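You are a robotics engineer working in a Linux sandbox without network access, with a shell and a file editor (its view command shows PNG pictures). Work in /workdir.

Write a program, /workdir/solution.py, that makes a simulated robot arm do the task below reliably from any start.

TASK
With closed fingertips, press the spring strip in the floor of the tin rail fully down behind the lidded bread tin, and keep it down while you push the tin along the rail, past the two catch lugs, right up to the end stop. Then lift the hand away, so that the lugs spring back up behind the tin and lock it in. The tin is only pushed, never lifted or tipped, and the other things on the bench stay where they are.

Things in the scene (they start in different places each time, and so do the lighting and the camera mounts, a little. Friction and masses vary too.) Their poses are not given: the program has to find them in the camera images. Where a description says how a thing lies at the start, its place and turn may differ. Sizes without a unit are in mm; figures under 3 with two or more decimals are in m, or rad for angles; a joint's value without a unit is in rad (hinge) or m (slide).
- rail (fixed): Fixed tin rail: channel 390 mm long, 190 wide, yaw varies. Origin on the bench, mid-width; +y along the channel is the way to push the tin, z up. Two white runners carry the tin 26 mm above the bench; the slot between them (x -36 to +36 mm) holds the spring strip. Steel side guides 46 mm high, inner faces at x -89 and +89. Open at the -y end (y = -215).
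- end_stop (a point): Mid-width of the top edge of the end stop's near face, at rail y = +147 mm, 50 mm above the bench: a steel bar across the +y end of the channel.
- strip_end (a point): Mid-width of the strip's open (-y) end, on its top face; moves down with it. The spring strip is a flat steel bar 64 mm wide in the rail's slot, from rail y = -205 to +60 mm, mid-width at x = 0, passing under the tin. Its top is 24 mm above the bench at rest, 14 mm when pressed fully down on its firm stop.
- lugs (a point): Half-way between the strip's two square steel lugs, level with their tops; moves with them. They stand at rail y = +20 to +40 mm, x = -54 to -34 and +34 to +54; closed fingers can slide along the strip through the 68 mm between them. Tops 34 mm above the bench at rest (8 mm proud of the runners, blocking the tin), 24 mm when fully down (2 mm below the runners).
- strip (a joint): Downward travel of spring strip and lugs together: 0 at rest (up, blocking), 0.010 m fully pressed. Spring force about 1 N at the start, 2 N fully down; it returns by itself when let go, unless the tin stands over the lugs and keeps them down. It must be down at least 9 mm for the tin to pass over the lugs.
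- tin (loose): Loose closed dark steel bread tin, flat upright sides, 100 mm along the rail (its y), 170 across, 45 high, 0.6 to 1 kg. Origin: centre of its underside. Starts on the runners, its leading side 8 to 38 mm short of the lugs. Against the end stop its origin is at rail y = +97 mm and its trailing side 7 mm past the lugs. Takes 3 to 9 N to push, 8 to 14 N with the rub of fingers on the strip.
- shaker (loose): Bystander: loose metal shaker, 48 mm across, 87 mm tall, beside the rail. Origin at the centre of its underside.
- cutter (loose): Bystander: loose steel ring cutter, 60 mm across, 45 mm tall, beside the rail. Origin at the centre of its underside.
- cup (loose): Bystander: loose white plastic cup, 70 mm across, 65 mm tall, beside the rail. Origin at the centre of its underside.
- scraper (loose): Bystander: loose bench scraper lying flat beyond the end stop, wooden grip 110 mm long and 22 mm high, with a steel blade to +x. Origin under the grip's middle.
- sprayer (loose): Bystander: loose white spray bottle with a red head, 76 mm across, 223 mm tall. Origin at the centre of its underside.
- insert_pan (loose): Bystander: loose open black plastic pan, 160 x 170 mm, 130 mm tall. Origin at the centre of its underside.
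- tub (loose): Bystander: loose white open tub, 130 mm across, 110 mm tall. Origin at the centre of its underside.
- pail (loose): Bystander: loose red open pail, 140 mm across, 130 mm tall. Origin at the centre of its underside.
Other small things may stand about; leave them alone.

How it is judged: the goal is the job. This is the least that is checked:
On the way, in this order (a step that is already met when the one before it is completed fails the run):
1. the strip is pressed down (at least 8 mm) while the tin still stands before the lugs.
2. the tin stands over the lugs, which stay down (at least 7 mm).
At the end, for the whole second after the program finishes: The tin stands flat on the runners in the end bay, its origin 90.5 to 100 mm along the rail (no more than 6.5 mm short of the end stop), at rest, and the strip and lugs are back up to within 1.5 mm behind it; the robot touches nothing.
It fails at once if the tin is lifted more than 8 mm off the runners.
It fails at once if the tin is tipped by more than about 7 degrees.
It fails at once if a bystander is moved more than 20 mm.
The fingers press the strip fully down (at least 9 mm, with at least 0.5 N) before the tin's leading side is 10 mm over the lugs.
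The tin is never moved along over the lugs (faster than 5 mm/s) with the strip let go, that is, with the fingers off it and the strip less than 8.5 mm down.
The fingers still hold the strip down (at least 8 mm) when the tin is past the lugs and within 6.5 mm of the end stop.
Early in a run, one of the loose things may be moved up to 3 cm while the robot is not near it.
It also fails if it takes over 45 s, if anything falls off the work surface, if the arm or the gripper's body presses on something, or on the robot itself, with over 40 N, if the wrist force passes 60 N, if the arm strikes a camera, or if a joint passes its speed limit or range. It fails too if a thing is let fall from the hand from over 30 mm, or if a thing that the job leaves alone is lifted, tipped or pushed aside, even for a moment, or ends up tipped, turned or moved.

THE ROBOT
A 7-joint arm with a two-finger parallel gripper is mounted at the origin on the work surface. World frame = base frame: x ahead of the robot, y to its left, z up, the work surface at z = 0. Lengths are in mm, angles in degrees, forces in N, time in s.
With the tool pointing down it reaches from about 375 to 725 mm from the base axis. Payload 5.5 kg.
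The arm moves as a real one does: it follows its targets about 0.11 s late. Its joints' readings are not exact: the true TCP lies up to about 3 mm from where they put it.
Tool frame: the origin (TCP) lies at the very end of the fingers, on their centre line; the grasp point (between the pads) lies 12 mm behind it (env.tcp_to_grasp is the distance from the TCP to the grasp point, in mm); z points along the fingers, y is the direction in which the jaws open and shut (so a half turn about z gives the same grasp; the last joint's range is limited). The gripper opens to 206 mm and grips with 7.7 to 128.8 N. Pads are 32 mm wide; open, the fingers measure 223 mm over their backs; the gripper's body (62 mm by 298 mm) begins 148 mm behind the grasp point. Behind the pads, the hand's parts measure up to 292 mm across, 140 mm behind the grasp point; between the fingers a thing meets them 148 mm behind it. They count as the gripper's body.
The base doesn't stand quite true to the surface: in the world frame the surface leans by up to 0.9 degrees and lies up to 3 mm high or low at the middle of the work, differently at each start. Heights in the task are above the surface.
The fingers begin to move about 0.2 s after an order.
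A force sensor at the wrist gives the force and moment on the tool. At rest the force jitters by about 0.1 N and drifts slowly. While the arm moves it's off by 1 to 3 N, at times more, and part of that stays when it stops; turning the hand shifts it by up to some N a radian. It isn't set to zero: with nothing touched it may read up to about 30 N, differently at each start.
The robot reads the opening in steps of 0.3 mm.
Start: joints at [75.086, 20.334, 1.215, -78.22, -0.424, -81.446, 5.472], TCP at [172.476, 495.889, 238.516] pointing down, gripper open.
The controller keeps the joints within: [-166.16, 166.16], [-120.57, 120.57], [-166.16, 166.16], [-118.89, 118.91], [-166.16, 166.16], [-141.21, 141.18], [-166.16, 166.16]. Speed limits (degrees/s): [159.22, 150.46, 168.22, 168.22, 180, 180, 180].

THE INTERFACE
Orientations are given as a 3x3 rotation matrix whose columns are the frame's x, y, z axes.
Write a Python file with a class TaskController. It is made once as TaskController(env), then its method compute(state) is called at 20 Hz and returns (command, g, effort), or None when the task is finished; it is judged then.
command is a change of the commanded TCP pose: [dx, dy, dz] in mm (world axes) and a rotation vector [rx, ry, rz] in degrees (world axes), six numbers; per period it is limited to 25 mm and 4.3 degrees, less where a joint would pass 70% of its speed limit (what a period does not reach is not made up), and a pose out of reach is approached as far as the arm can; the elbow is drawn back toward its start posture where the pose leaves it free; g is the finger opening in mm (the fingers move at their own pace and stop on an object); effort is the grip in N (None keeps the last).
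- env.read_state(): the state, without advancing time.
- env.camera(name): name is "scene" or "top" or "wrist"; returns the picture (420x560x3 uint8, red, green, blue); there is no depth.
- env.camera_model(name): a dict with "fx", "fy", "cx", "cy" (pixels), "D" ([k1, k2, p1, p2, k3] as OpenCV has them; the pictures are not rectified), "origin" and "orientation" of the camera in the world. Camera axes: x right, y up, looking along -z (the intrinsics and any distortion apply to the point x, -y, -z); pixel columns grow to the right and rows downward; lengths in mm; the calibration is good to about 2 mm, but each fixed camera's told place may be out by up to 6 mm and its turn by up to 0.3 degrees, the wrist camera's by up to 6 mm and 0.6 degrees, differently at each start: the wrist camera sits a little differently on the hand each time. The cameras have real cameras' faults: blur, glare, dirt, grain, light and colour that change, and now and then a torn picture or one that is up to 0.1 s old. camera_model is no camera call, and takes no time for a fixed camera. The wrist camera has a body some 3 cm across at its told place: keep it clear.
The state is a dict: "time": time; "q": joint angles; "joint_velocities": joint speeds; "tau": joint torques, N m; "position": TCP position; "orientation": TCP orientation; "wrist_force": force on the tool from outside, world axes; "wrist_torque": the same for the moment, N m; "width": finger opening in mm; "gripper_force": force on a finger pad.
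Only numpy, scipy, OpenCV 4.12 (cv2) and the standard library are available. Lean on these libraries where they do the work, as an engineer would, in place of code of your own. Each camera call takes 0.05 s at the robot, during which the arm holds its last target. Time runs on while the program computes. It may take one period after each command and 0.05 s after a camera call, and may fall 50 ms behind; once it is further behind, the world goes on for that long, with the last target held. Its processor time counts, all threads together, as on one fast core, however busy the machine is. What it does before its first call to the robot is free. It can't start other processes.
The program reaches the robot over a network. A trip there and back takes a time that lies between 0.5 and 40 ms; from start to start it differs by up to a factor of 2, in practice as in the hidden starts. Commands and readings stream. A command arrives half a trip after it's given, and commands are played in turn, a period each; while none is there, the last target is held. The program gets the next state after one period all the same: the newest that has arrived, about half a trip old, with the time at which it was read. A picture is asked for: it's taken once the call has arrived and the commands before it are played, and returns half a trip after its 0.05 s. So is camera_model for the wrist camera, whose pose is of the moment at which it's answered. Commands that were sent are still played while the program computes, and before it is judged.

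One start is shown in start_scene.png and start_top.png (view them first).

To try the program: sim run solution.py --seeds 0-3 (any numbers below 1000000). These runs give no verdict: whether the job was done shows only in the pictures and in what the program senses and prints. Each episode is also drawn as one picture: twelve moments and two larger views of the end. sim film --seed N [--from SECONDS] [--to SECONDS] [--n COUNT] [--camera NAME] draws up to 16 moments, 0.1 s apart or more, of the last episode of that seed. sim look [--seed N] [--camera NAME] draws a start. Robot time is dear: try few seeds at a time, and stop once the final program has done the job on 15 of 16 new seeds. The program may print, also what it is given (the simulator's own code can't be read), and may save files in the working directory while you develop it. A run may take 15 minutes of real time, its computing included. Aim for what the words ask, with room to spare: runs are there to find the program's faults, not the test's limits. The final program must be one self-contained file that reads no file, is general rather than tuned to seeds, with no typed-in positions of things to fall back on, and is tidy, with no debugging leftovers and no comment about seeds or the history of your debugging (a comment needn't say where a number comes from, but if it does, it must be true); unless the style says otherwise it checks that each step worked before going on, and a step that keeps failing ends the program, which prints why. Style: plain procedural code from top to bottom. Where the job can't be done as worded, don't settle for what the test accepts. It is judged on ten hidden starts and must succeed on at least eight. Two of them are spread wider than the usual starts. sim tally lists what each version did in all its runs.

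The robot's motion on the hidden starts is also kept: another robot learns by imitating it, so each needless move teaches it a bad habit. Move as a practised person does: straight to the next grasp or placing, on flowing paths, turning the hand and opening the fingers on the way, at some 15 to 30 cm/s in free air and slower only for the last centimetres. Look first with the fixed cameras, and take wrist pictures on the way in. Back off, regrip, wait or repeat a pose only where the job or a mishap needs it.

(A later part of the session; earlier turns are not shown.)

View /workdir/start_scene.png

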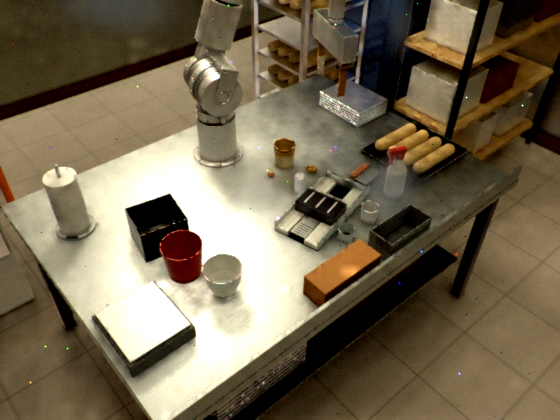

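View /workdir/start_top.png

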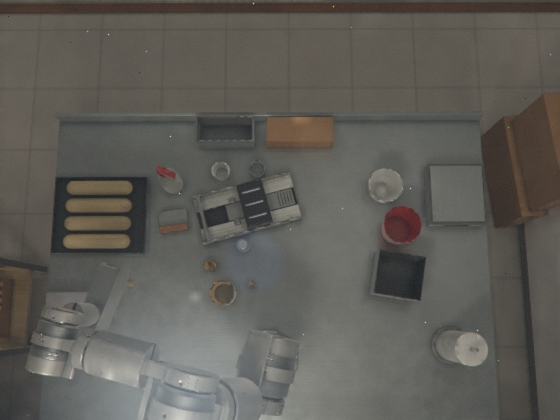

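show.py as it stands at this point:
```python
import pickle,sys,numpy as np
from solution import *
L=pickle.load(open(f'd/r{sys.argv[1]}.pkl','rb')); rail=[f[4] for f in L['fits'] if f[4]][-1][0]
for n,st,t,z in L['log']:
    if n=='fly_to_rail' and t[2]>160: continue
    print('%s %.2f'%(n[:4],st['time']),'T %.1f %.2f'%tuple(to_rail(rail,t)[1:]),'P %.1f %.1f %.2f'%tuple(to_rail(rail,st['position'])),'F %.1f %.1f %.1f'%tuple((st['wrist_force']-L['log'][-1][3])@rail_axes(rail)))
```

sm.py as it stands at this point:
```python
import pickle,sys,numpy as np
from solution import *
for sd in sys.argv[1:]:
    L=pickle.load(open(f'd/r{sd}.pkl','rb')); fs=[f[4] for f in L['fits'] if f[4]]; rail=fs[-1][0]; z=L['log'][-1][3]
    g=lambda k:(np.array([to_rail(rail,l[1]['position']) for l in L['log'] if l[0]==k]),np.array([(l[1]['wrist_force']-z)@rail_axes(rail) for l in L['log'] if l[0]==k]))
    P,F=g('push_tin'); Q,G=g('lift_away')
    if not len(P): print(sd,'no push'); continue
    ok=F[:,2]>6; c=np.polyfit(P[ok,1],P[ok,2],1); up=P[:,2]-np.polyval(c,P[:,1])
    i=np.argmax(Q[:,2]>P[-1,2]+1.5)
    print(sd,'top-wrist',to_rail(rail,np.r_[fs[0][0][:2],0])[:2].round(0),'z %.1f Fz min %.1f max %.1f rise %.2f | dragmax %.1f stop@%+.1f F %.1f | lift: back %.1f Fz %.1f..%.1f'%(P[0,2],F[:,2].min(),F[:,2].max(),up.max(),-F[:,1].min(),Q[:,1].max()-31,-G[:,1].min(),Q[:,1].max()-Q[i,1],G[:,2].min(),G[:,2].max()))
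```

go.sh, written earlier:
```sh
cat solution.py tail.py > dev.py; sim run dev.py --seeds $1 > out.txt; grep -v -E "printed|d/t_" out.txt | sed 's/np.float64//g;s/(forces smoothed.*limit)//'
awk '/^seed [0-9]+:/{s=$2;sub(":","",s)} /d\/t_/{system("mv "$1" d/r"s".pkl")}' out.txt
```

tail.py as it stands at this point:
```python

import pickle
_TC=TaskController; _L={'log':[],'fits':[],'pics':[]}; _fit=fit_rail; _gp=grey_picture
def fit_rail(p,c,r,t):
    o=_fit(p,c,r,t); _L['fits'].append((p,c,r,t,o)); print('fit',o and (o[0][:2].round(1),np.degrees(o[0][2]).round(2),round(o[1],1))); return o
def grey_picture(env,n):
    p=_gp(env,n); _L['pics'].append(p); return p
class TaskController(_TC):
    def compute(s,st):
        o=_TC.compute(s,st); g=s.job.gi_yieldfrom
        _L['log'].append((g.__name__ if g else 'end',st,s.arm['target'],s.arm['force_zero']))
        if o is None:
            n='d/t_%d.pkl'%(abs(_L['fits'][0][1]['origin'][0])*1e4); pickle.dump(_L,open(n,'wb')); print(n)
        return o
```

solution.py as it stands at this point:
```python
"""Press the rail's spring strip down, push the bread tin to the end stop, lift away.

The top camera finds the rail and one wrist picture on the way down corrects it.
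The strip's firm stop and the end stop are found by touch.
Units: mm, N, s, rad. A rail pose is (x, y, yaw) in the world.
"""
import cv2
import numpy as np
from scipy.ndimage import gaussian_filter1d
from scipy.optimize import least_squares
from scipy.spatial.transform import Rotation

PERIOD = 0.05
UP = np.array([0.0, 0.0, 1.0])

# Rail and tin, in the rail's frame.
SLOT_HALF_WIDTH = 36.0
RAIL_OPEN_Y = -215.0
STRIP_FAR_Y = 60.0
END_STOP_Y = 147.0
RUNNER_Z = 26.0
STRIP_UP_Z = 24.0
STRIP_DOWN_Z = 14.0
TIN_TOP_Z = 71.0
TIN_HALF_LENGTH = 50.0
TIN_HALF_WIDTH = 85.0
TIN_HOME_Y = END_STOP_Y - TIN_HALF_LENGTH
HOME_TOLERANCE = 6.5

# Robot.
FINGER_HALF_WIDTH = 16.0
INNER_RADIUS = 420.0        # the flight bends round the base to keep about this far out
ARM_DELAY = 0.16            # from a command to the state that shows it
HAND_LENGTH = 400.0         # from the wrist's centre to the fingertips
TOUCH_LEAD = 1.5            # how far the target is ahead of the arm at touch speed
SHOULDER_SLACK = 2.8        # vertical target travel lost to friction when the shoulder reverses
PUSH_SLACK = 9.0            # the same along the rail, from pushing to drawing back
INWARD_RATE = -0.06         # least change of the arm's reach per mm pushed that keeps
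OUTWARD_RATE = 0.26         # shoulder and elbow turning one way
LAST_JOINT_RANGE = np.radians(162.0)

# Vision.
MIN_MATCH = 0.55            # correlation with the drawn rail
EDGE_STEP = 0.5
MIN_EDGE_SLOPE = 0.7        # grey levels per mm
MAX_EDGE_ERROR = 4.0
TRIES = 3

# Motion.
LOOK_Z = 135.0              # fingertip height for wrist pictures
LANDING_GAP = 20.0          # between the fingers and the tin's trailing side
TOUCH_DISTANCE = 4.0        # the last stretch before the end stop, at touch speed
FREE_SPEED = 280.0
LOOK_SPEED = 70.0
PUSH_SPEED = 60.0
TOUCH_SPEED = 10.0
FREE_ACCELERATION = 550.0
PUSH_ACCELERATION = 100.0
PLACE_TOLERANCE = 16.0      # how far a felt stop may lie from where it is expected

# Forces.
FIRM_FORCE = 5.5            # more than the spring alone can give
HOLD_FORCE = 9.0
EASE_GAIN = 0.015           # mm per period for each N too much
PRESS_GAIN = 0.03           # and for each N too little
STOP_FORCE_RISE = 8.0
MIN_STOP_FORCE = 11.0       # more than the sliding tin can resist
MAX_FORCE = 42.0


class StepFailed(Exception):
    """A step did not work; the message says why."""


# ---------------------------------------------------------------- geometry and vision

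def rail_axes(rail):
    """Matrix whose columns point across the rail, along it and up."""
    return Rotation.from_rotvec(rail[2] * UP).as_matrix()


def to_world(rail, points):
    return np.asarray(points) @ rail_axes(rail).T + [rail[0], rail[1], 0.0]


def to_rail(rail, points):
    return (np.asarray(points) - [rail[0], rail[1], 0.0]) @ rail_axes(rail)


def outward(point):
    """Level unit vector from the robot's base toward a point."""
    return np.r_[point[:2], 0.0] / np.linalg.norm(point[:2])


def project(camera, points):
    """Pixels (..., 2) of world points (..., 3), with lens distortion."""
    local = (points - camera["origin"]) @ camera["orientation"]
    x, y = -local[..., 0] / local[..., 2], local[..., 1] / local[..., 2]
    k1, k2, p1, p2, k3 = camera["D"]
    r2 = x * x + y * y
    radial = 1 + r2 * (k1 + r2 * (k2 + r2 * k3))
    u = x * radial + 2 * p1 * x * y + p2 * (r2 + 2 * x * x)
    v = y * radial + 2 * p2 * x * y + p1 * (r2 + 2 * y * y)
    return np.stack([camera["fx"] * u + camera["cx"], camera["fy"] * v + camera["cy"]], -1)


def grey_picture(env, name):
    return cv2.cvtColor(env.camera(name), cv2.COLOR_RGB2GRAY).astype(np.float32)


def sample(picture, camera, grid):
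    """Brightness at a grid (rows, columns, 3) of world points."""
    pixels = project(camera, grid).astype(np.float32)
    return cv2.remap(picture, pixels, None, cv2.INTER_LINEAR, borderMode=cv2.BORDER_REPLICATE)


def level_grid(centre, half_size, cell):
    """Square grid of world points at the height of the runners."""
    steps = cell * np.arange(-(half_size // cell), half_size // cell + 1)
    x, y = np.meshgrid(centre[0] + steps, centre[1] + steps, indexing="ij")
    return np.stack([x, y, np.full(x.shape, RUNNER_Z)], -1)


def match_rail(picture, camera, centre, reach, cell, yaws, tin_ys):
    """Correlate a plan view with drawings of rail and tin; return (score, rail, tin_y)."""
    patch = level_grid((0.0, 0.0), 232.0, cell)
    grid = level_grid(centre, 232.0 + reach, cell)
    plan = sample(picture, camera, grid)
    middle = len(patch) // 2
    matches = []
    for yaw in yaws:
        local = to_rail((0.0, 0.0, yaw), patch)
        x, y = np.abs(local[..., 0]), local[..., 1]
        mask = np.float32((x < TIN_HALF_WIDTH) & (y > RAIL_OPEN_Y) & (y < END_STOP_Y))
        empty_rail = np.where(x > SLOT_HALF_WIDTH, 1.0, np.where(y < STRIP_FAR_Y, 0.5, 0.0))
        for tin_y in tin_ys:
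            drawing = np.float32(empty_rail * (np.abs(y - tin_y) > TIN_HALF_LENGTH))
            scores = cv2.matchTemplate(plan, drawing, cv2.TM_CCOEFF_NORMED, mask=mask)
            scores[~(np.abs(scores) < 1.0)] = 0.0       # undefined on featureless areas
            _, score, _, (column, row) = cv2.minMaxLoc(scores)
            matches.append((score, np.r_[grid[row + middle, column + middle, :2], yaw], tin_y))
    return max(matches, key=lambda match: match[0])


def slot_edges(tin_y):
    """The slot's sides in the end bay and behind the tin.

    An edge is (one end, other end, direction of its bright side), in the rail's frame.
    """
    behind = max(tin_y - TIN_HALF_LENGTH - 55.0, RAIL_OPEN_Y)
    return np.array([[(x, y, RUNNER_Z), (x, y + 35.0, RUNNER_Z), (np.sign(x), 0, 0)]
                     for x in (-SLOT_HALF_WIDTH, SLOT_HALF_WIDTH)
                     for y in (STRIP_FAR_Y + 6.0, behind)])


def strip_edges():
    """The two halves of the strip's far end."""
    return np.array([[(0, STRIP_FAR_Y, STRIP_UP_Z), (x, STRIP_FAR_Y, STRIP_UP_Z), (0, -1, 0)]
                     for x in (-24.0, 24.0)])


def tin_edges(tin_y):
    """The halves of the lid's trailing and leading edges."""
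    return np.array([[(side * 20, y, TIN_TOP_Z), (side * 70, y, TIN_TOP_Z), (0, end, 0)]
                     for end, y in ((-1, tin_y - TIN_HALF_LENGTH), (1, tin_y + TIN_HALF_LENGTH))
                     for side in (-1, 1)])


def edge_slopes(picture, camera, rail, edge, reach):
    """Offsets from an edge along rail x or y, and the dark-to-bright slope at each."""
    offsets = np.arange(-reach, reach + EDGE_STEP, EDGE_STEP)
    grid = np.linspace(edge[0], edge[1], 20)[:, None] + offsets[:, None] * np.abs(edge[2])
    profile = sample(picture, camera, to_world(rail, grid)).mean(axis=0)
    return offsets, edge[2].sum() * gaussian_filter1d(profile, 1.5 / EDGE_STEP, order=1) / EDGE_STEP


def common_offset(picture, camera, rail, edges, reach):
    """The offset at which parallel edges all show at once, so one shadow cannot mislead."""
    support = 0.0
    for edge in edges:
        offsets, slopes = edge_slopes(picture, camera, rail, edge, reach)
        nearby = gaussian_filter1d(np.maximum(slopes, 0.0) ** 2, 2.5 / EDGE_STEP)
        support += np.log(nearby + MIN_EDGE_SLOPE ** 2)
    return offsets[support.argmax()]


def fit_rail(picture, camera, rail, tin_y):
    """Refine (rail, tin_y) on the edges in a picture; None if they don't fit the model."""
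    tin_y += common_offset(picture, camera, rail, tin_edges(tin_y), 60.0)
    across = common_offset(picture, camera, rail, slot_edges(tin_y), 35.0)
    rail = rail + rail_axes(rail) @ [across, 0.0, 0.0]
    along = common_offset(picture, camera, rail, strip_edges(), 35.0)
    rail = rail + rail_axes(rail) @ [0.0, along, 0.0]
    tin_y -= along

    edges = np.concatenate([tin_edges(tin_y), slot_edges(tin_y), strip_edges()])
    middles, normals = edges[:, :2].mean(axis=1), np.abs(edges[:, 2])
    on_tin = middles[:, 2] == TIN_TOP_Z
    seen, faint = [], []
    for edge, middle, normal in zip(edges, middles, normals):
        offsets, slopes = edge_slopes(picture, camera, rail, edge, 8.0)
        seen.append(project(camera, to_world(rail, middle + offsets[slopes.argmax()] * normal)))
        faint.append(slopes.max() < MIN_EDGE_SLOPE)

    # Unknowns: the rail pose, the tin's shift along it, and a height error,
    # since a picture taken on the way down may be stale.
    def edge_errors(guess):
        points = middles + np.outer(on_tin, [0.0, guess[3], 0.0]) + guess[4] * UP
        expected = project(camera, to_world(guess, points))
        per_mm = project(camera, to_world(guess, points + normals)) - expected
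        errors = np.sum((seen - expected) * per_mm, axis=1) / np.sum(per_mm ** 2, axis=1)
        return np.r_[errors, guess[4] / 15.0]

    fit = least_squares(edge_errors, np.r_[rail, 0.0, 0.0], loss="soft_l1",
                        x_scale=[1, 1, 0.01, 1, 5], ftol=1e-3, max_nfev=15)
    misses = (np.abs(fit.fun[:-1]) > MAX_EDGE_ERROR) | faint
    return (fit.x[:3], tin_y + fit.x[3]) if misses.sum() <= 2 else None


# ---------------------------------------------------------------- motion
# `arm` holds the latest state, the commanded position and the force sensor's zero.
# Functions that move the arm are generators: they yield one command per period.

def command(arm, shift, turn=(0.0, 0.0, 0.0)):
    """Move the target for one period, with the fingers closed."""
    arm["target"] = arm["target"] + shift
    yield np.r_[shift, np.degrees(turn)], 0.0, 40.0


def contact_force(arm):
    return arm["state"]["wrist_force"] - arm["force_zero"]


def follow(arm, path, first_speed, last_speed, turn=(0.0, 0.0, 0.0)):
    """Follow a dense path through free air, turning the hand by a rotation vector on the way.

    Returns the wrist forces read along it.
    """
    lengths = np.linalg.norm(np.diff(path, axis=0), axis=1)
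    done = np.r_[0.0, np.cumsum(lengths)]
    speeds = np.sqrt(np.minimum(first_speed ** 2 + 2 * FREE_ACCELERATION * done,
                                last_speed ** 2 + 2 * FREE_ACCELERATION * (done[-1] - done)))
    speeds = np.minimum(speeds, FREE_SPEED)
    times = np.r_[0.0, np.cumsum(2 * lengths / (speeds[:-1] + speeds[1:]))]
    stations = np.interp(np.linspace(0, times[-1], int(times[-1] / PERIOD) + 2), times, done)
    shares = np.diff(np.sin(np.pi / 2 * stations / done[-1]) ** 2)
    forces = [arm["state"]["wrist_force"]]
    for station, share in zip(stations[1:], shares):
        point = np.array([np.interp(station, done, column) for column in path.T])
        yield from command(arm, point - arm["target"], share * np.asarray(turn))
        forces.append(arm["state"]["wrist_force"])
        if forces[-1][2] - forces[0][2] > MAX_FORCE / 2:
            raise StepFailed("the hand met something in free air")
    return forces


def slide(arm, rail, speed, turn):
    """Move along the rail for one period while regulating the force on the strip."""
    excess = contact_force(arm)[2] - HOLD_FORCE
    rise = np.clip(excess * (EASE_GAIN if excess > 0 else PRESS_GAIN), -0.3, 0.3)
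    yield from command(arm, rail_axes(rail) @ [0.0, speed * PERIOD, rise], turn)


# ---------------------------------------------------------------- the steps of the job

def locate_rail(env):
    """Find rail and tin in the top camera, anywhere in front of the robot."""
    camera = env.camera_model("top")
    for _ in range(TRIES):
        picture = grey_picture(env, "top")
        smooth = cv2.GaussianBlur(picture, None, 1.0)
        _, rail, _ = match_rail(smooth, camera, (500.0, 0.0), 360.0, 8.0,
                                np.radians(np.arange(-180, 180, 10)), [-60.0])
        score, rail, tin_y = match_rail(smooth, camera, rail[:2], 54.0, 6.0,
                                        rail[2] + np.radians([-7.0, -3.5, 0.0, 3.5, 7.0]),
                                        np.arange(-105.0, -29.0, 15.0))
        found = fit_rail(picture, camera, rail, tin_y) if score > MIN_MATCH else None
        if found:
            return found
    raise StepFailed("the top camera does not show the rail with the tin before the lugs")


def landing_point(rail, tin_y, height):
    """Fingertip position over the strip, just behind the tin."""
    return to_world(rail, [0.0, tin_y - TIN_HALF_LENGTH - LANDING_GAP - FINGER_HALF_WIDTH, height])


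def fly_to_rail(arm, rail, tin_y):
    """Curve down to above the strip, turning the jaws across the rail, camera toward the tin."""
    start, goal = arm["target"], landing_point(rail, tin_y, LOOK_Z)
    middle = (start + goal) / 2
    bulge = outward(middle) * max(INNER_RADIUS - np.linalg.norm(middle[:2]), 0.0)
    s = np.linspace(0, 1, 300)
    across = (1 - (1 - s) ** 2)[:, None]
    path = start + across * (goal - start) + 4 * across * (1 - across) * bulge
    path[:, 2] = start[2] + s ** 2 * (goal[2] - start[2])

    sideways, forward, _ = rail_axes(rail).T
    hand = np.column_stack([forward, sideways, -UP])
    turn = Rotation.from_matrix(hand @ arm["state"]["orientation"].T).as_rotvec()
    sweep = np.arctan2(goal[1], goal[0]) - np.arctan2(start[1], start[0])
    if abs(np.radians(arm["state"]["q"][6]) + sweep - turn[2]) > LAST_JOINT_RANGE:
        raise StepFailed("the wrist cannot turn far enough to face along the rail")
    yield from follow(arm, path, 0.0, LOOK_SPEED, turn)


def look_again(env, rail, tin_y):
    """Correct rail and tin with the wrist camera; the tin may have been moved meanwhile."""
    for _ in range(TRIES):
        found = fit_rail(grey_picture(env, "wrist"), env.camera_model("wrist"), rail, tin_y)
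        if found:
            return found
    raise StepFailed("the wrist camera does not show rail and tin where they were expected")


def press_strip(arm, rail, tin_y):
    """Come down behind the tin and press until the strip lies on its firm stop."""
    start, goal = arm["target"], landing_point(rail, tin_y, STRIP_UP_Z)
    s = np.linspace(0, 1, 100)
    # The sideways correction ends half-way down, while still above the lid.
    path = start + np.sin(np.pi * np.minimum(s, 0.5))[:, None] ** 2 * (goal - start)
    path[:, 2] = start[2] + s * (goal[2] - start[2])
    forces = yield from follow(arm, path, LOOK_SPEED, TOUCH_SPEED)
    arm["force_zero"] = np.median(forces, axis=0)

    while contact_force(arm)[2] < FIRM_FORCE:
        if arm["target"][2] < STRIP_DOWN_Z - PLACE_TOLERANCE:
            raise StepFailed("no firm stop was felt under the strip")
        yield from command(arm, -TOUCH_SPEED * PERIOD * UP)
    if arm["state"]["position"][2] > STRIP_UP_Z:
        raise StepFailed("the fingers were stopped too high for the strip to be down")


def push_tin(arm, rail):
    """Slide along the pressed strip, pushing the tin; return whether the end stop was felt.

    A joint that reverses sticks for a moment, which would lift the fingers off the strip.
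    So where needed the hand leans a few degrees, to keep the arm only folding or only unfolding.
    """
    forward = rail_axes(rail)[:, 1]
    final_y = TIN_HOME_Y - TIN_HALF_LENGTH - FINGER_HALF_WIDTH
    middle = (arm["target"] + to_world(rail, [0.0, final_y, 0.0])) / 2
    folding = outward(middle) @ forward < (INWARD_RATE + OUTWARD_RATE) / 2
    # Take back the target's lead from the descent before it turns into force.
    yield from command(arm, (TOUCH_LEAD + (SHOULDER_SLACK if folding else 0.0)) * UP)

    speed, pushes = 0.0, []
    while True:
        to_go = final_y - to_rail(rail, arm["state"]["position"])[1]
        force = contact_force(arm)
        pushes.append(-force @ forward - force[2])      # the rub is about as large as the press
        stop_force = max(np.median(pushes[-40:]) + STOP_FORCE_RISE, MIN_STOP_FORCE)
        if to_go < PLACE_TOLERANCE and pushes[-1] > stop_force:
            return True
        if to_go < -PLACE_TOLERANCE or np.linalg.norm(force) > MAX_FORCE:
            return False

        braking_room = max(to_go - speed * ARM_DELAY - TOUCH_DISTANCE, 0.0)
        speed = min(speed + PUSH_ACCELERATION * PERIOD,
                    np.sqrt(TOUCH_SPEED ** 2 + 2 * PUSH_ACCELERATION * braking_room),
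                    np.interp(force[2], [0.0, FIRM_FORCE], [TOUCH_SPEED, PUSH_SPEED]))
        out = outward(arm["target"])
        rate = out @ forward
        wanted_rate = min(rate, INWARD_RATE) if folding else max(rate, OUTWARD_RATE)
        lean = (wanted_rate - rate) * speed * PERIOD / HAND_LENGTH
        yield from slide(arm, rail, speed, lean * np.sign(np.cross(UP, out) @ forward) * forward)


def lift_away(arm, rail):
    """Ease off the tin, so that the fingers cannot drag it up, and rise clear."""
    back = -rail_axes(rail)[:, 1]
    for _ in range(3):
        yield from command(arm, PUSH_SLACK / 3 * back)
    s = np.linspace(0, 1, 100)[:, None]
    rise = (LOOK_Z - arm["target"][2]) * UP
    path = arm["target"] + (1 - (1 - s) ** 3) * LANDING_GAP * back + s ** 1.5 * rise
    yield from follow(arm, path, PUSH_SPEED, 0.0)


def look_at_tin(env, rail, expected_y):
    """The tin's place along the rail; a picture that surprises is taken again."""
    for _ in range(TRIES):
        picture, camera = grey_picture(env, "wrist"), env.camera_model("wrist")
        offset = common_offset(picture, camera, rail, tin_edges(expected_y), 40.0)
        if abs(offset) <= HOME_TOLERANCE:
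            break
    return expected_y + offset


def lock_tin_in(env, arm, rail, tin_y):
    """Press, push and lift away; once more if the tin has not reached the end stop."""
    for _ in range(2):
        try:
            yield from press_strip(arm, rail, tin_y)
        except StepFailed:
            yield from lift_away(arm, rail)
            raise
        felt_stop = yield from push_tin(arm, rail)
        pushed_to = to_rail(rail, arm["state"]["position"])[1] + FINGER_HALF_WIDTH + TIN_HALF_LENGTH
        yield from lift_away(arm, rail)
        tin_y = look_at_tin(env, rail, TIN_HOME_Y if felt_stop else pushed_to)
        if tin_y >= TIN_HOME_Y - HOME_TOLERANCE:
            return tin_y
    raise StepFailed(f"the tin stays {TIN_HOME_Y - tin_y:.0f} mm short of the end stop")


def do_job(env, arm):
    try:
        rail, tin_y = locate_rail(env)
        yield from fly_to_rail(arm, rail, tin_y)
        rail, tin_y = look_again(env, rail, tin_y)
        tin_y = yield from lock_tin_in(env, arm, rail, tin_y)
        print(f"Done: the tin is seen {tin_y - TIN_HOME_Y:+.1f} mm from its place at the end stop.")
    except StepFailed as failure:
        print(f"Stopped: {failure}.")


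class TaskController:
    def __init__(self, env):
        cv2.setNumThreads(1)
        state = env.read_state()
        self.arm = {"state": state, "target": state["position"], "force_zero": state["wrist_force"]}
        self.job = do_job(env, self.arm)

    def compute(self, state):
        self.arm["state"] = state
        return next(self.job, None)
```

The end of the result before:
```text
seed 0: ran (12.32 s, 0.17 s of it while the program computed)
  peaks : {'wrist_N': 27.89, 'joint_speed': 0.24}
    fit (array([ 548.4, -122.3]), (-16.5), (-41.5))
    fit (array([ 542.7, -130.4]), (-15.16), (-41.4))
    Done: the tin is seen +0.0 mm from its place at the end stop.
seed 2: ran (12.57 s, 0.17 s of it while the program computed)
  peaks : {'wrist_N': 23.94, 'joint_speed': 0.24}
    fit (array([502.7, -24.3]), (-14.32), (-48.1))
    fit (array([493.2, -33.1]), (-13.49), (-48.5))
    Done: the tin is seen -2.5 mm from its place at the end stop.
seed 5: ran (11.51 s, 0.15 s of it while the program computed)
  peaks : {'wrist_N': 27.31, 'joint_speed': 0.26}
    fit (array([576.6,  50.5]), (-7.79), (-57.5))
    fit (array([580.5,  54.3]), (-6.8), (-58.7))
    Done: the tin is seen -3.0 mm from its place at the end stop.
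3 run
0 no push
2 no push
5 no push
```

```bash
cd /workdir; sed -i "s/g=s.job.gi_yieldfrom/g=s.job.gi_yieldfrom; g=g.gi_yieldfrom if g and g.__name__=='lock_tin_in' else g/" tail.py; for s in 2 5; do python3 show.py $s | awk '$2>5 && $9<25' | awk 'NR<22||NR%3==0'; echo; done
```

```text
lock 5.02 T -134.5 15.00 P 0.3 -134.0 17.00 F 0.9 1.2 1.2
lock 5.07 T -134.5 14.50 P 0.3 -134.0 16.48 F 1.1 1.1 1.3
lock 5.12 T -134.5 14.00 P 0.3 -134.1 15.96 F 1.3 0.9 1.4
lock 5.17 T -134.5 13.50 P 0.2 -134.1 15.45 F 1.2 1.0 1.5
lock 5.22 T -134.5 13.00 P 0.2 -134.1 14.96 F 1.3 1.2 1.4
lock 5.27 T -134.5 12.50 P 0.2 -134.1 14.46 F 1.5 1.3 1.9
lock 5.32 T -134.5 12.00 P 0.2 -134.1 13.95 F 1.5 1.5 1.5
lock 5.37 T -134.5 11.50 P 0.2 -134.1 13.45 F 1.2 1.5 1.7
lock 5.42 T -134.5 11.00 P 0.2 -134.1 12.94 F 0.9 1.6 2.1
lock 5.47 T -134.5 15.30 P 0.2 -134.1 12.45 F 1.1 1.3 5.7
lock 5.52 T -134.3 15.39 P 0.2 -134.1 12.11 F 0.8 2.5 15.0
lock 5.57 T -133.8 15.51 P 0.2 -134.2 12.03 F -0.5 5.2 17.1
lock 5.62 T -133.0 15.65 P 0.3 -134.2 11.99 F -2.4 4.8 18.4
lock 5.67 T -132.0 15.74 P 0.2 -134.1 12.11 F -0.5 2.5 15.2
lock 5.72 T -130.8 15.77 P 0.3 -134.1 12.30 F -1.2 0.4 10.7
lock 5.77 T -129.3 15.68 P 0.3 -134.0 12.49 F -1.9 -2.0 6.0
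lock 5.82 T -127.7 15.48 P 0.4 -133.9 12.62 F -1.6 -2.3 2.4
lock 5.87 T -126.3 15.27 P 0.3 -133.5 12.68 F -0.0 -3.0 1.9
lock 5.92 T -125.0 15.06 P 0.3 -132.8 12.84 F -0.2 -3.2 1.9
lock 5.97 T -123.7 14.84 P 0.1 -131.4 13.17 F -0.5 -2.3 1.7
lock 6.02 T -122.4 14.62 P -0.0 -129.5 13.55 F -0.3 -2.2 1.7
lock 6.17 T -118.2 13.99 P -0.1 -123.3 14.33 F -0.1 -2.0 2.1
lock 6.32 T -114.2 13.35 P -0.6 -118.0 14.23 F 0.2 -1.9 1.9
lock 6.47 T -110.3 12.70 P -1.6 -113.8 13.67 F 0.5 -1.4 2.1
lock 6.62 T -106.6 12.04 P -1.6 -109.8 13.02 F -0.7 -2.9 1.4
lock 6.77 T -101.6 11.93 P -1.1 -107.7 12.76 F -1.6 -11.3 10.6
lock 6.92 T -94.5 12.02 P -0.7 -103.7 12.82 F -0.9 -11.4 10.5
lock 7.07 T -85.6 12.03 P -0.4 -96.4 12.89 F -0.5 -10.8 9.2
lock 7.22 T -76.6 12.07 P -0.3 -87.7 12.96 F -0.0 -12.0 10.1
lock 7.37 T -67.6 12.15 P -0.3 -78.8 13.06 F -0.6 -12.9 10.8
lock 7.52 T -58.6 12.23 P -0.3 -70.0 13.15 F 0.6 -13.2 10.8
lock 7.67 T -49.6 12.36 P -0.3 -61.2 13.25 F 0.6 -14.2 11.5
lock 7.82 T -40.6 12.45 P -0.4 -52.3 13.35 F -0.7 -15.2 11.9
lock 7.97 T -31.6 12.58 P -0.4 -43.5 13.46 F -0.1 -16.1 12.2
lock 8.12 T -22.6 12.76 P -0.5 -34.6 13.57 F 0.6 -15.4 13.0
lock 8.27 T -13.6 12.87 P -0.5 -25.5 13.69 F -0.3 -15.2 11.3
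lock 8.42 T -4.6 13.02 P -0.5 -16.6 13.81 F 0.7 -16.7 12.7
lock 8.57 T 4.4 13.21 P -0.6 -7.4 13.92 F 0.6 -17.4 13.0
lock 8.72 T 13.3 13.40 P -0.6 1.9 14.04 F 0.6 -17.8 13.2
lock 8.87 T 20.3 13.66 P -0.7 11.1 14.15 F 0.2 -18.8 15.5
lock 9.02 T 25.0 13.88 P -0.9 19.0 14.28 F -0.2 -17.5 13.6
lock 9.17 T 27.4 14.02 P -0.8 24.5 14.40 F 1.7 -15.7 10.6
lock 9.32 T 28.9 14.03 P -0.7 27.4 14.48 F 1.6 -13.5 9.2
lock 9.47 T 30.4 14.06 P -0.7 28.6 14.50 F 1.8 -13.8 9.9
lock 9.62 T 31.9 14.08 P -0.6 30.0 14.54 F 1.8 -13.5 9.0
lock 9.77 T 33.4 14.08 P -0.5 31.5 14.57 F 2.3 -13.3 8.9
lock 9.92 T 34.9 14.08 P -0.5 33.0 14.59 F 2.2 -13.6 9.3
lock 10.07 T 36.4 14.12 P -0.4 34.5 14.62 F 2.5 -13.5 9.9
lock 10.22 T 30.9 14.11 P -0.4 35.3 14.65 F 4.4 -20.3 8.7
lock 10.37 T 21.5 19.12 P -0.2 34.2 14.80 F -0.1 4.9 4.6
lock 10.52 T 13.4 39.22 P 0.3 26.4 18.81 F 2.7 3.0 0.1

lock 5.05 T -144.7 14.00 P 0.3 -144.3 15.97 F 0.9 0.9 2.0
lock 5.10 T -144.7 13.50 P 0.3 -144.3 15.45 F 1.2 1.3 2.3
lock 5.15 T -144.7 13.00 P 0.2 -144.3 14.94 F 1.5 1.0 2.5
lock 5.20 T -144.7 12.50 P 0.2 -144.3 14.45 F 1.3 0.6 2.5
lock 5.25 T -144.7 12.00 P 0.2 -144.2 13.96 F 1.2 0.7 2.6
lock 5.30 T -144.7 11.50 P 0.2 -144.2 13.46 F 1.6 0.4 2.1
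lock 5.35 T -144.7 13.00 P 0.2 -144.2 12.97 F 1.2 0.9 5.9
lock 5.40 T -144.4 13.09 P 0.3 -144.3 12.63 F 0.3 1.8 14.9
lock 5.45 T -143.9 13.23 P 0.3 -144.3 12.52 F -0.6 2.2 18.3
lock 5.50 T -143.2 13.40 P 0.4 -144.3 12.45 F -3.2 1.8 20.7
lock 5.55 T -142.2 13.61 P 0.5 -144.3 12.39 F -5.6 0.5 22.4
lock 5.60 T -140.9 13.83 P 0.5 -144.2 12.34 F -8.3 -1.6 24.0
lock 5.65 T -139.4 14.07 P 0.5 -144.2 12.32 F -9.2 -3.3 24.9
lock 5.70 T -137.7 14.32 P 0.4 -144.2 12.32 F -5.1 -5.7 25.5
lock 5.75 T -135.7 14.57 P 0.3 -144.2 12.32 F -1.7 -7.7 25.9
lock 5.80 T -133.4 14.83 P 0.2 -144.1 12.33 F 1.7 -10.7 26.2
lock 5.85 T -130.9 15.03 P 0.1 -144.0 12.50 F 3.2 -13.8 22.4
lock 5.90 T -128.2 15.10 P 0.0 -143.6 12.85 F 2.2 -13.2 13.5
lock 5.95 T -125.2 15.03 P -0.4 -141.5 13.11 F -0.1 -6.6 6.5
lock 6.00 T -123.7 14.82 P -0.9 -138.2 13.29 F 0.1 -3.2 2.2
lock 6.05 T -122.1 14.62 P -1.2 -134.2 13.48 F 0.1 -2.8 2.3
lock 6.20 T -118.2 13.97 P -0.6 -124.4 14.05 F -1.1 -2.6 1.5
lock 6.35 T -114.6 13.38 P 0.1 -118.9 14.02 F -0.4 -4.3 3.9
lock 6.50 T -108.8 12.95 P 0.1 -115.0 13.75 F 0.4 -5.0 4.3
lock 6.65 T -100.8 12.76 P 0.1 -109.7 13.56 F -0.1 -8.5 9.9
lock 6.80 T -91.8 12.82 P 0.4 -102.6 13.64 F -0.9 -10.7 9.8
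lock 6.95 T -82.8 12.84 P 0.6 -93.7 13.75 F -0.3 -10.8 9.7
lock 7.10 T -73.8 12.95 P 0.6 -85.1 13.86 F -1.1 -13.1 11.5
lock 7.25 T -64.8 13.08 P 0.6 -76.4 13.98 F -0.1 -14.1 12.4
lock 7.40 T -55.8 13.22 P 0.6 -67.6 14.11 F 0.2 -15.3 12.1
lock 7.55 T -46.8 13.36 P 0.6 -58.7 14.25 F -1.3 -14.4 12.3
lock 7.70 T -37.8 13.49 P 0.5 -49.7 14.39 F -0.1 -14.7 12.0
lock 7.85 T -28.8 13.63 P 0.5 -40.7 14.52 F -0.1 -15.0 11.9
lock 8.00 T -19.8 13.76 P 0.5 -31.8 14.66 F 0.3 -13.8 11.8
lock 8.15 T -10.8 13.91 P 0.5 -22.8 14.78 F -0.1 -14.8 12.2
lock 8.30 T -1.8 14.05 P 0.5 -13.8 14.90 F -0.1 -13.4 12.7
lock 8.45 T 7.2 14.18 P 0.5 -4.7 15.02 F 0.1 -13.4 11.8
lock 8.60 T 15.7 14.32 P 0.5 4.3 15.14 F -0.3 -12.5 12.6
lock 8.75 T 22.3 14.45 P 0.4 12.9 15.25 F 0.8 -13.4 12.0
lock 8.90 T 26.7 14.58 P 0.4 19.9 15.34 F 0.1 -12.7 11.9
lock 9.05 T 29.0 14.68 P 0.5 24.4 15.42 F 0.3 -12.8 10.3
lock 9.20 T 20.0 14.68 P 0.5 24.9 15.45 F 0.8 -19.1 9.0
lock 9.35 T 10.6 24.77 P 0.7 24.4 15.25 F -5.3 13.5 19.6
lock 9.50 T 3.6 49.23 P -1.3 17.3 20.98 F 0.8 1.1 -0.2
```

```bash
cd /workdir; cat edh.py > ed.py; cat >> ed.py <<'E'
between('def slide(','# ---------------------------------------------------------------- the steps','')
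rep('TOUCH_LEAD = 1.5','TOUCH_LEAD = 1.3')
rep('SHOULDER_SLACK = 2.8','SHOULDER_SLACK = 2.0')
rep('HOLD_FORCE = 9.0','HOLD_FORCE = 10.0')
rep('PUSH_ACCELERATION = 100.0','PUSH_ACCELERATION = 130.0')
rep('TOUCH_DISTANCE = 4.0        # the last stretch before the end stop, at touch speed','DOCK_DISTANCE = 7.0         # the slow last stretch before the end stop')
rep('TOUCH_SPEED = 10.0','DOCK_SPEED = 14.0\nTOUCH_SPEED = 10.0')
rep('    speed, pushes = 0.0, []\n','    pressed_at = arm["state"]["position"]\n    speeds, pushes = [0.0], []\n')
between('        braking_room =','def lift_away','''        braking_room = max(to_go - sum(speeds[-ARM_DELAY:]) * PERIOD - DOCK_DISTANCE, 0.0)
        speeds.append(min(speeds[-1] + PUSH_ACCELERATION * PERIOD,
                          np.sqrt(DOCK_SPEED ** 2 + 2 * PUSH_ACCELERATION * braking_room),
                          np.interp(force[2], [0.0, FIRM_FORCE], [DOCK_SPEED, PUSH_SPEED])))
        step = speeds[-1] * PERIOD

        excess = force[2] - HOLD_FORCE
        rise = np.clip(excess * (EASE_GAIN if excess > 0 else PRESS_GAIN), -0.3, 0.3)
        if not folding and (arm["state"]["position"] - pressed_at) @ forward < 5.0:
            rise = min(rise, 0.0)       # an elbow that begins to unfold eases the press by itself

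        out = outward(arm["target"])
        rate = out @ forward
        wanted_rate = min(rate, INWARD_RATE) if folding else max(rate, OUTWARD_RATE)
        lean = (wanted_rate - rate) * step / HAND_LENGTH * np.sign(np.cross(UP, out) @ forward)
        yield from command(arm, step * forward + rise * UP, lean * forward)


''')
rep('ARM_DELAY = 0.16            # from','ARM_DELAY = 4               # periods from')
open('solution.py','w').write(s)
E
python3 ed.py; bash go.sh 2,5,4,10; python3 sm.py 2 5 4 10; for s in 5 10; do python3 show.py $s | grep push | awk 'NR<20||NR%4==0'; echo; done
```

```text
seed 2: ran (12.07 s, 0.17 s of it while the program computed)
  peaks : {'wrist_N': 26.33, 'joint_speed': 0.24}
    fit (array([502.7, -24.3]), (-14.32), (-48.1))
    fit (array([493.2, -33.1]), (-13.49), (-48.5))
    Done: the tin is seen -2.0 mm from its place at the end stop.
seed 5: ran (11.56 s, 0.15 s of it while the program computed)
  peaks : {'wrist_N': 28.93, 'joint_speed': 0.26}
    fit (array([576.6,  50.5]), (-7.79), (-57.5))
    fit (array([580.5,  54.3]), (-6.8), (-58.7))
    Done: the tin is seen -2.0 mm from its place at the end stop.
seed 4: ran (11.76 s, 0.15 s of it while the program computed)
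  peaks : {'wrist_N': 24.86, 'joint_speed': 0.24}
    fit (array([541. , -67.7]), (-14.5), (-58.1))
    fit (array([544. , -68.1]), (-13.26), (-56.6))
    Done: the tin is seen +0.5 mm from its place at the end stop.
seed 10: ran (12.3 s, 0.15 s of it while the program computed)
  peaks : {'wrist_N': 26.09, 'joint_speed': 0.25}
    fit (array([571.3, -26.8]), (-12.11), (-64.7))
    fit (array([566.3, -32.9]), (-10.78), (-64.6))
    Done: the tin is seen -1.5 mm from its place at the end stop.
4 run
2 top-wrist [ 7. 11.] z 12.4 Fz min 5.7 max 21.8 rise 0.31 | dragmax 18.8 stop@+4.1 F 25.0 | lift: back 4.6 Fz -2.2..12.5
5 top-wrist [-3. -4.] z 13.0 Fz min 5.9 max 26.5 rise 0.31 | dragmax 20.5 stop@-6.2 F 23.1 | lift: back 2.9 Fz -0.6..20.1
4 top-wrist [-3. -0.] z 17.6 Fz min 7.6 max 25.4 rise 0.27 | dragmax 14.9 stop@+0.2 F 19.4 | lift: back 6.5 Fz -0.1..11.1
10 top-wrist [4. 7.] z 14.5 Fz min 7.9 max 25.1 rise 0.29 | dragmax 15.6 stop@+3.4 F 25.6 | lift: back 5.4 Fz -2.8..11.2
push 5.35 T -144.7 12.80 P 0.2 -144.2 12.97 F 1.2 0.9 5.9
push 5.40 T -144.3 12.80 P 0.3 -144.3 12.63 F 0.2 1.8 14.9
push 5.45 T -143.7 12.80 P 0.3 -144.3 12.51 F -0.5 2.1 18.5
push 5.50 T -142.7 12.80 P 0.4 -144.3 12.44 F -3.1 1.5 20.9
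push 5.55 T -141.4 12.80 P 0.5 -144.3 12.38 F -5.6 -0.3 22.5
push 5.60 T -139.8 12.80 P 0.5 -144.2 12.34 F -8.4 -2.3 24.1
push 5.65 T -137.8 12.80 P 0.6 -144.2 12.31 F -11.1 -4.5 25.2
push 5.70 T -135.6 12.80 P 0.5 -144.2 12.32 F -6.8 -6.8 25.7
push 5.75 T -133.0 12.80 P 0.4 -144.1 12.32 F -3.7 -9.1 26.5
push 5.80 T -130.0 12.80 P 0.2 -144.1 12.34 F -0.3 -14.1 26.5
push 5.85 T -127.0 12.80 P 0.2 -143.9 12.59 F 0.9 -20.5 21.2
push 5.90 T -124.0 12.80 P 0.1 -142.5 12.83 F 0.1 -15.0 15.2
push 5.95 T -121.0 12.80 P -0.1 -139.6 12.82 F -0.7 -15.4 16.1
push 6.00 T -118.0 12.92 P -0.1 -136.6 12.79 F -0.1 -17.7 17.9
push 6.05 T -115.0 13.05 P 0.0 -133.8 12.83 F -0.2 -18.5 18.9
push 6.10 T -112.0 13.18 P 0.1 -130.9 12.88 F -0.9 -17.7 18.8
push 6.15 T -109.0 13.30 P 0.1 -128.1 12.95 F -0.8 -17.3 17.5
push 6.20 T -106.0 13.38 P 0.1 -125.1 13.03 F -0.7 -19.6 15.7
push 6.25 T -103.0 13.47 P 0.1 -122.1 13.09 F -0.5 -18.3 16.1
push 6.30 T -100.0 13.56 P 0.1 -119.0 13.15 F -1.3 -18.0 15.5
push 6.50 T -88.0 13.86 P 0.1 -106.7 13.38 F 0.7 -18.1 15.0
push 6.70 T -76.0 14.19 P 0.2 -94.7 13.63 F -0.7 -16.6 16.5
push 6.90 T -64.0 14.44 P 0.2 -82.5 13.84 F -0.2 -16.2 13.4
push 7.10 T -52.0 14.70 P 0.3 -70.5 14.04 F -1.1 -17.1 14.7
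push 7.30 T -40.0 14.99 P 0.4 -58.4 14.24 F -0.6 -16.4 14.5
push 7.50 T -28.0 15.23 P 0.4 -46.3 14.44 F 0.8 -15.6 13.7
push 7.70 T -16.0 15.44 P 0.5 -34.2 14.61 F -0.2 -16.1 13.3
push 7.90 T -4.0 15.63 P 0.6 -22.2 14.78 F 0.6 -14.9 13.4
push 8.10 T 8.0 15.82 P 0.7 -10.3 14.93 F -0.5 -15.4 13.4
push 8.30 T 19.6 16.01 P 0.8 1.7 15.08 F -0.3 -14.7 13.6
push 8.50 T 27.0 16.19 P 0.9 13.0 15.23 F -0.8 -14.3 13.2
push 8.70 T 30.7 16.33 P 0.9 19.7 15.32 F 0.6 -14.2 11.8
push 8.90 T 33.5 16.42 P 0.9 23.0 15.38 F 0.3 -13.8 10.6
push 9.10 T 36.3 16.39 P 1.0 24.8 15.44 F 0.3 -18.6 8.9

push 5.40 T -150.6 16.30 P 0.3 -150.3 14.52 F 1.3 1.2 10.5
push 5.45 T -150.3 16.40 P 0.3 -150.4 14.24 F 0.9 1.9 16.9
push 5.50 T -149.6 16.55 P 0.4 -150.4 14.13 F -0.8 3.1 19.7
push 5.55 T -148.7 16.73 P 0.5 -150.4 14.05 F -3.6 2.6 21.8
push 5.60 T -147.4 16.93 P 0.6 -150.4 13.99 F -6.2 1.2 23.9
push 5.65 T -145.7 17.16 P 0.6 -150.4 13.95 F -7.4 -0.4 25.1
push 5.70 T -143.8 17.38 P 0.5 -150.3 13.98 F -5.9 -2.4 24.6
push 5.75 T -141.5 17.55 P 0.5 -150.3 14.13 F -4.4 -4.6 21.2
push 5.80 T -138.9 17.64 P 0.3 -150.2 14.35 F -1.6 -7.9 16.2
push 5.85 T -136.0 17.65 P 0.2 -150.0 14.60 F 1.9 -11.1 10.6
push 5.90 T -133.0 17.59 P -0.0 -148.6 14.72 F 0.3 -7.8 7.9
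push 5.95 T -130.0 17.55 P -0.3 -146.2 14.68 F 0.7 -8.5 8.7
push 6.00 T -127.0 17.56 P -0.6 -143.5 14.64 F 0.2 -9.4 10.9
push 6.05 T -124.0 17.58 P -0.9 -140.6 14.65 F 0.5 -10.1 11.3
push 6.10 T -121.0 17.60 P -1.2 -137.7 14.67 F -0.2 -11.2 11.4
push 6.15 T -118.0 17.61 P -1.4 -134.6 14.68 F 0.6 -11.8 10.6
push 6.20 T -115.0 17.62 P -1.6 -131.5 14.71 F -0.0 -11.7 10.7
push 6.25 T -112.0 17.64 P -1.8 -128.5 14.73 F 1.2 -11.1 11.0
push 6.30 T -109.0 17.63 P -2.0 -125.6 14.75 F 0.6 -12.4 9.7
push 6.35 T -106.0 17.62 P -2.2 -122.8 14.77 F 0.8 -11.9 9.7
push 6.55 T -94.0 17.73 P -2.4 -111.3 14.81 F -0.9 -13.9 11.1
push 6.75 T -82.0 17.81 P -2.3 -99.4 14.87 F -0.6 -13.8 11.2
push 6.95 T -70.0 17.91 P -2.2 -87.5 14.94 F -0.1 -14.2 11.7
push 7.15 T -58.0 17.97 P -2.1 -75.6 15.01 F 0.5 -14.5 10.5
push 7.35 T -46.0 18.06 P -2.0 -63.7 15.06 F -0.4 -14.9 12.3
push 7.55 T -34.0 18.19 P -1.9 -51.8 15.14 F -0.5 -14.8 12.2
push 7.75 T -22.0 18.32 P -1.8 -39.8 15.23 F 0.4 -15.2 12.4
push 7.95 T -10.0 18.42 P -1.7 -27.8 15.31 F -0.6 -15.2 12.1
push 8.15 T 2.0 18.53 P -1.6 -15.9 15.38 F -0.7 -13.0 11.8
push 8.35 T 14.0 18.68 P -1.5 -4.0 15.48 F -0.5 -14.6 12.2
push 8.55 T 23.9 18.78 P -1.4 8.1 15.56 F -0.2 -14.5 11.5
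push 8.75 T 28.9 18.87 P -1.2 17.4 15.68 F 0.7 -12.4 9.6
push 8.95 T 31.8 18.83 P -1.0 21.5 15.71 F 0.8 -12.8 10.8
push 9.15 T 34.6 18.91 P -0.9 24.1 15.73 F 1.5 -12.1 11.2
push 9.35 T 37.4 18.91 P -0.8 27.0 15.76 F 1.8 -12.5 9.8
push 9.55 T 40.2 18.93 P -0.7 29.8 15.78 F 1.3 -12.3 10.5
push 9.75 T 43.0 18.96 P -0.7 32.5 15.81 F 1.8 -12.7 10.7
```

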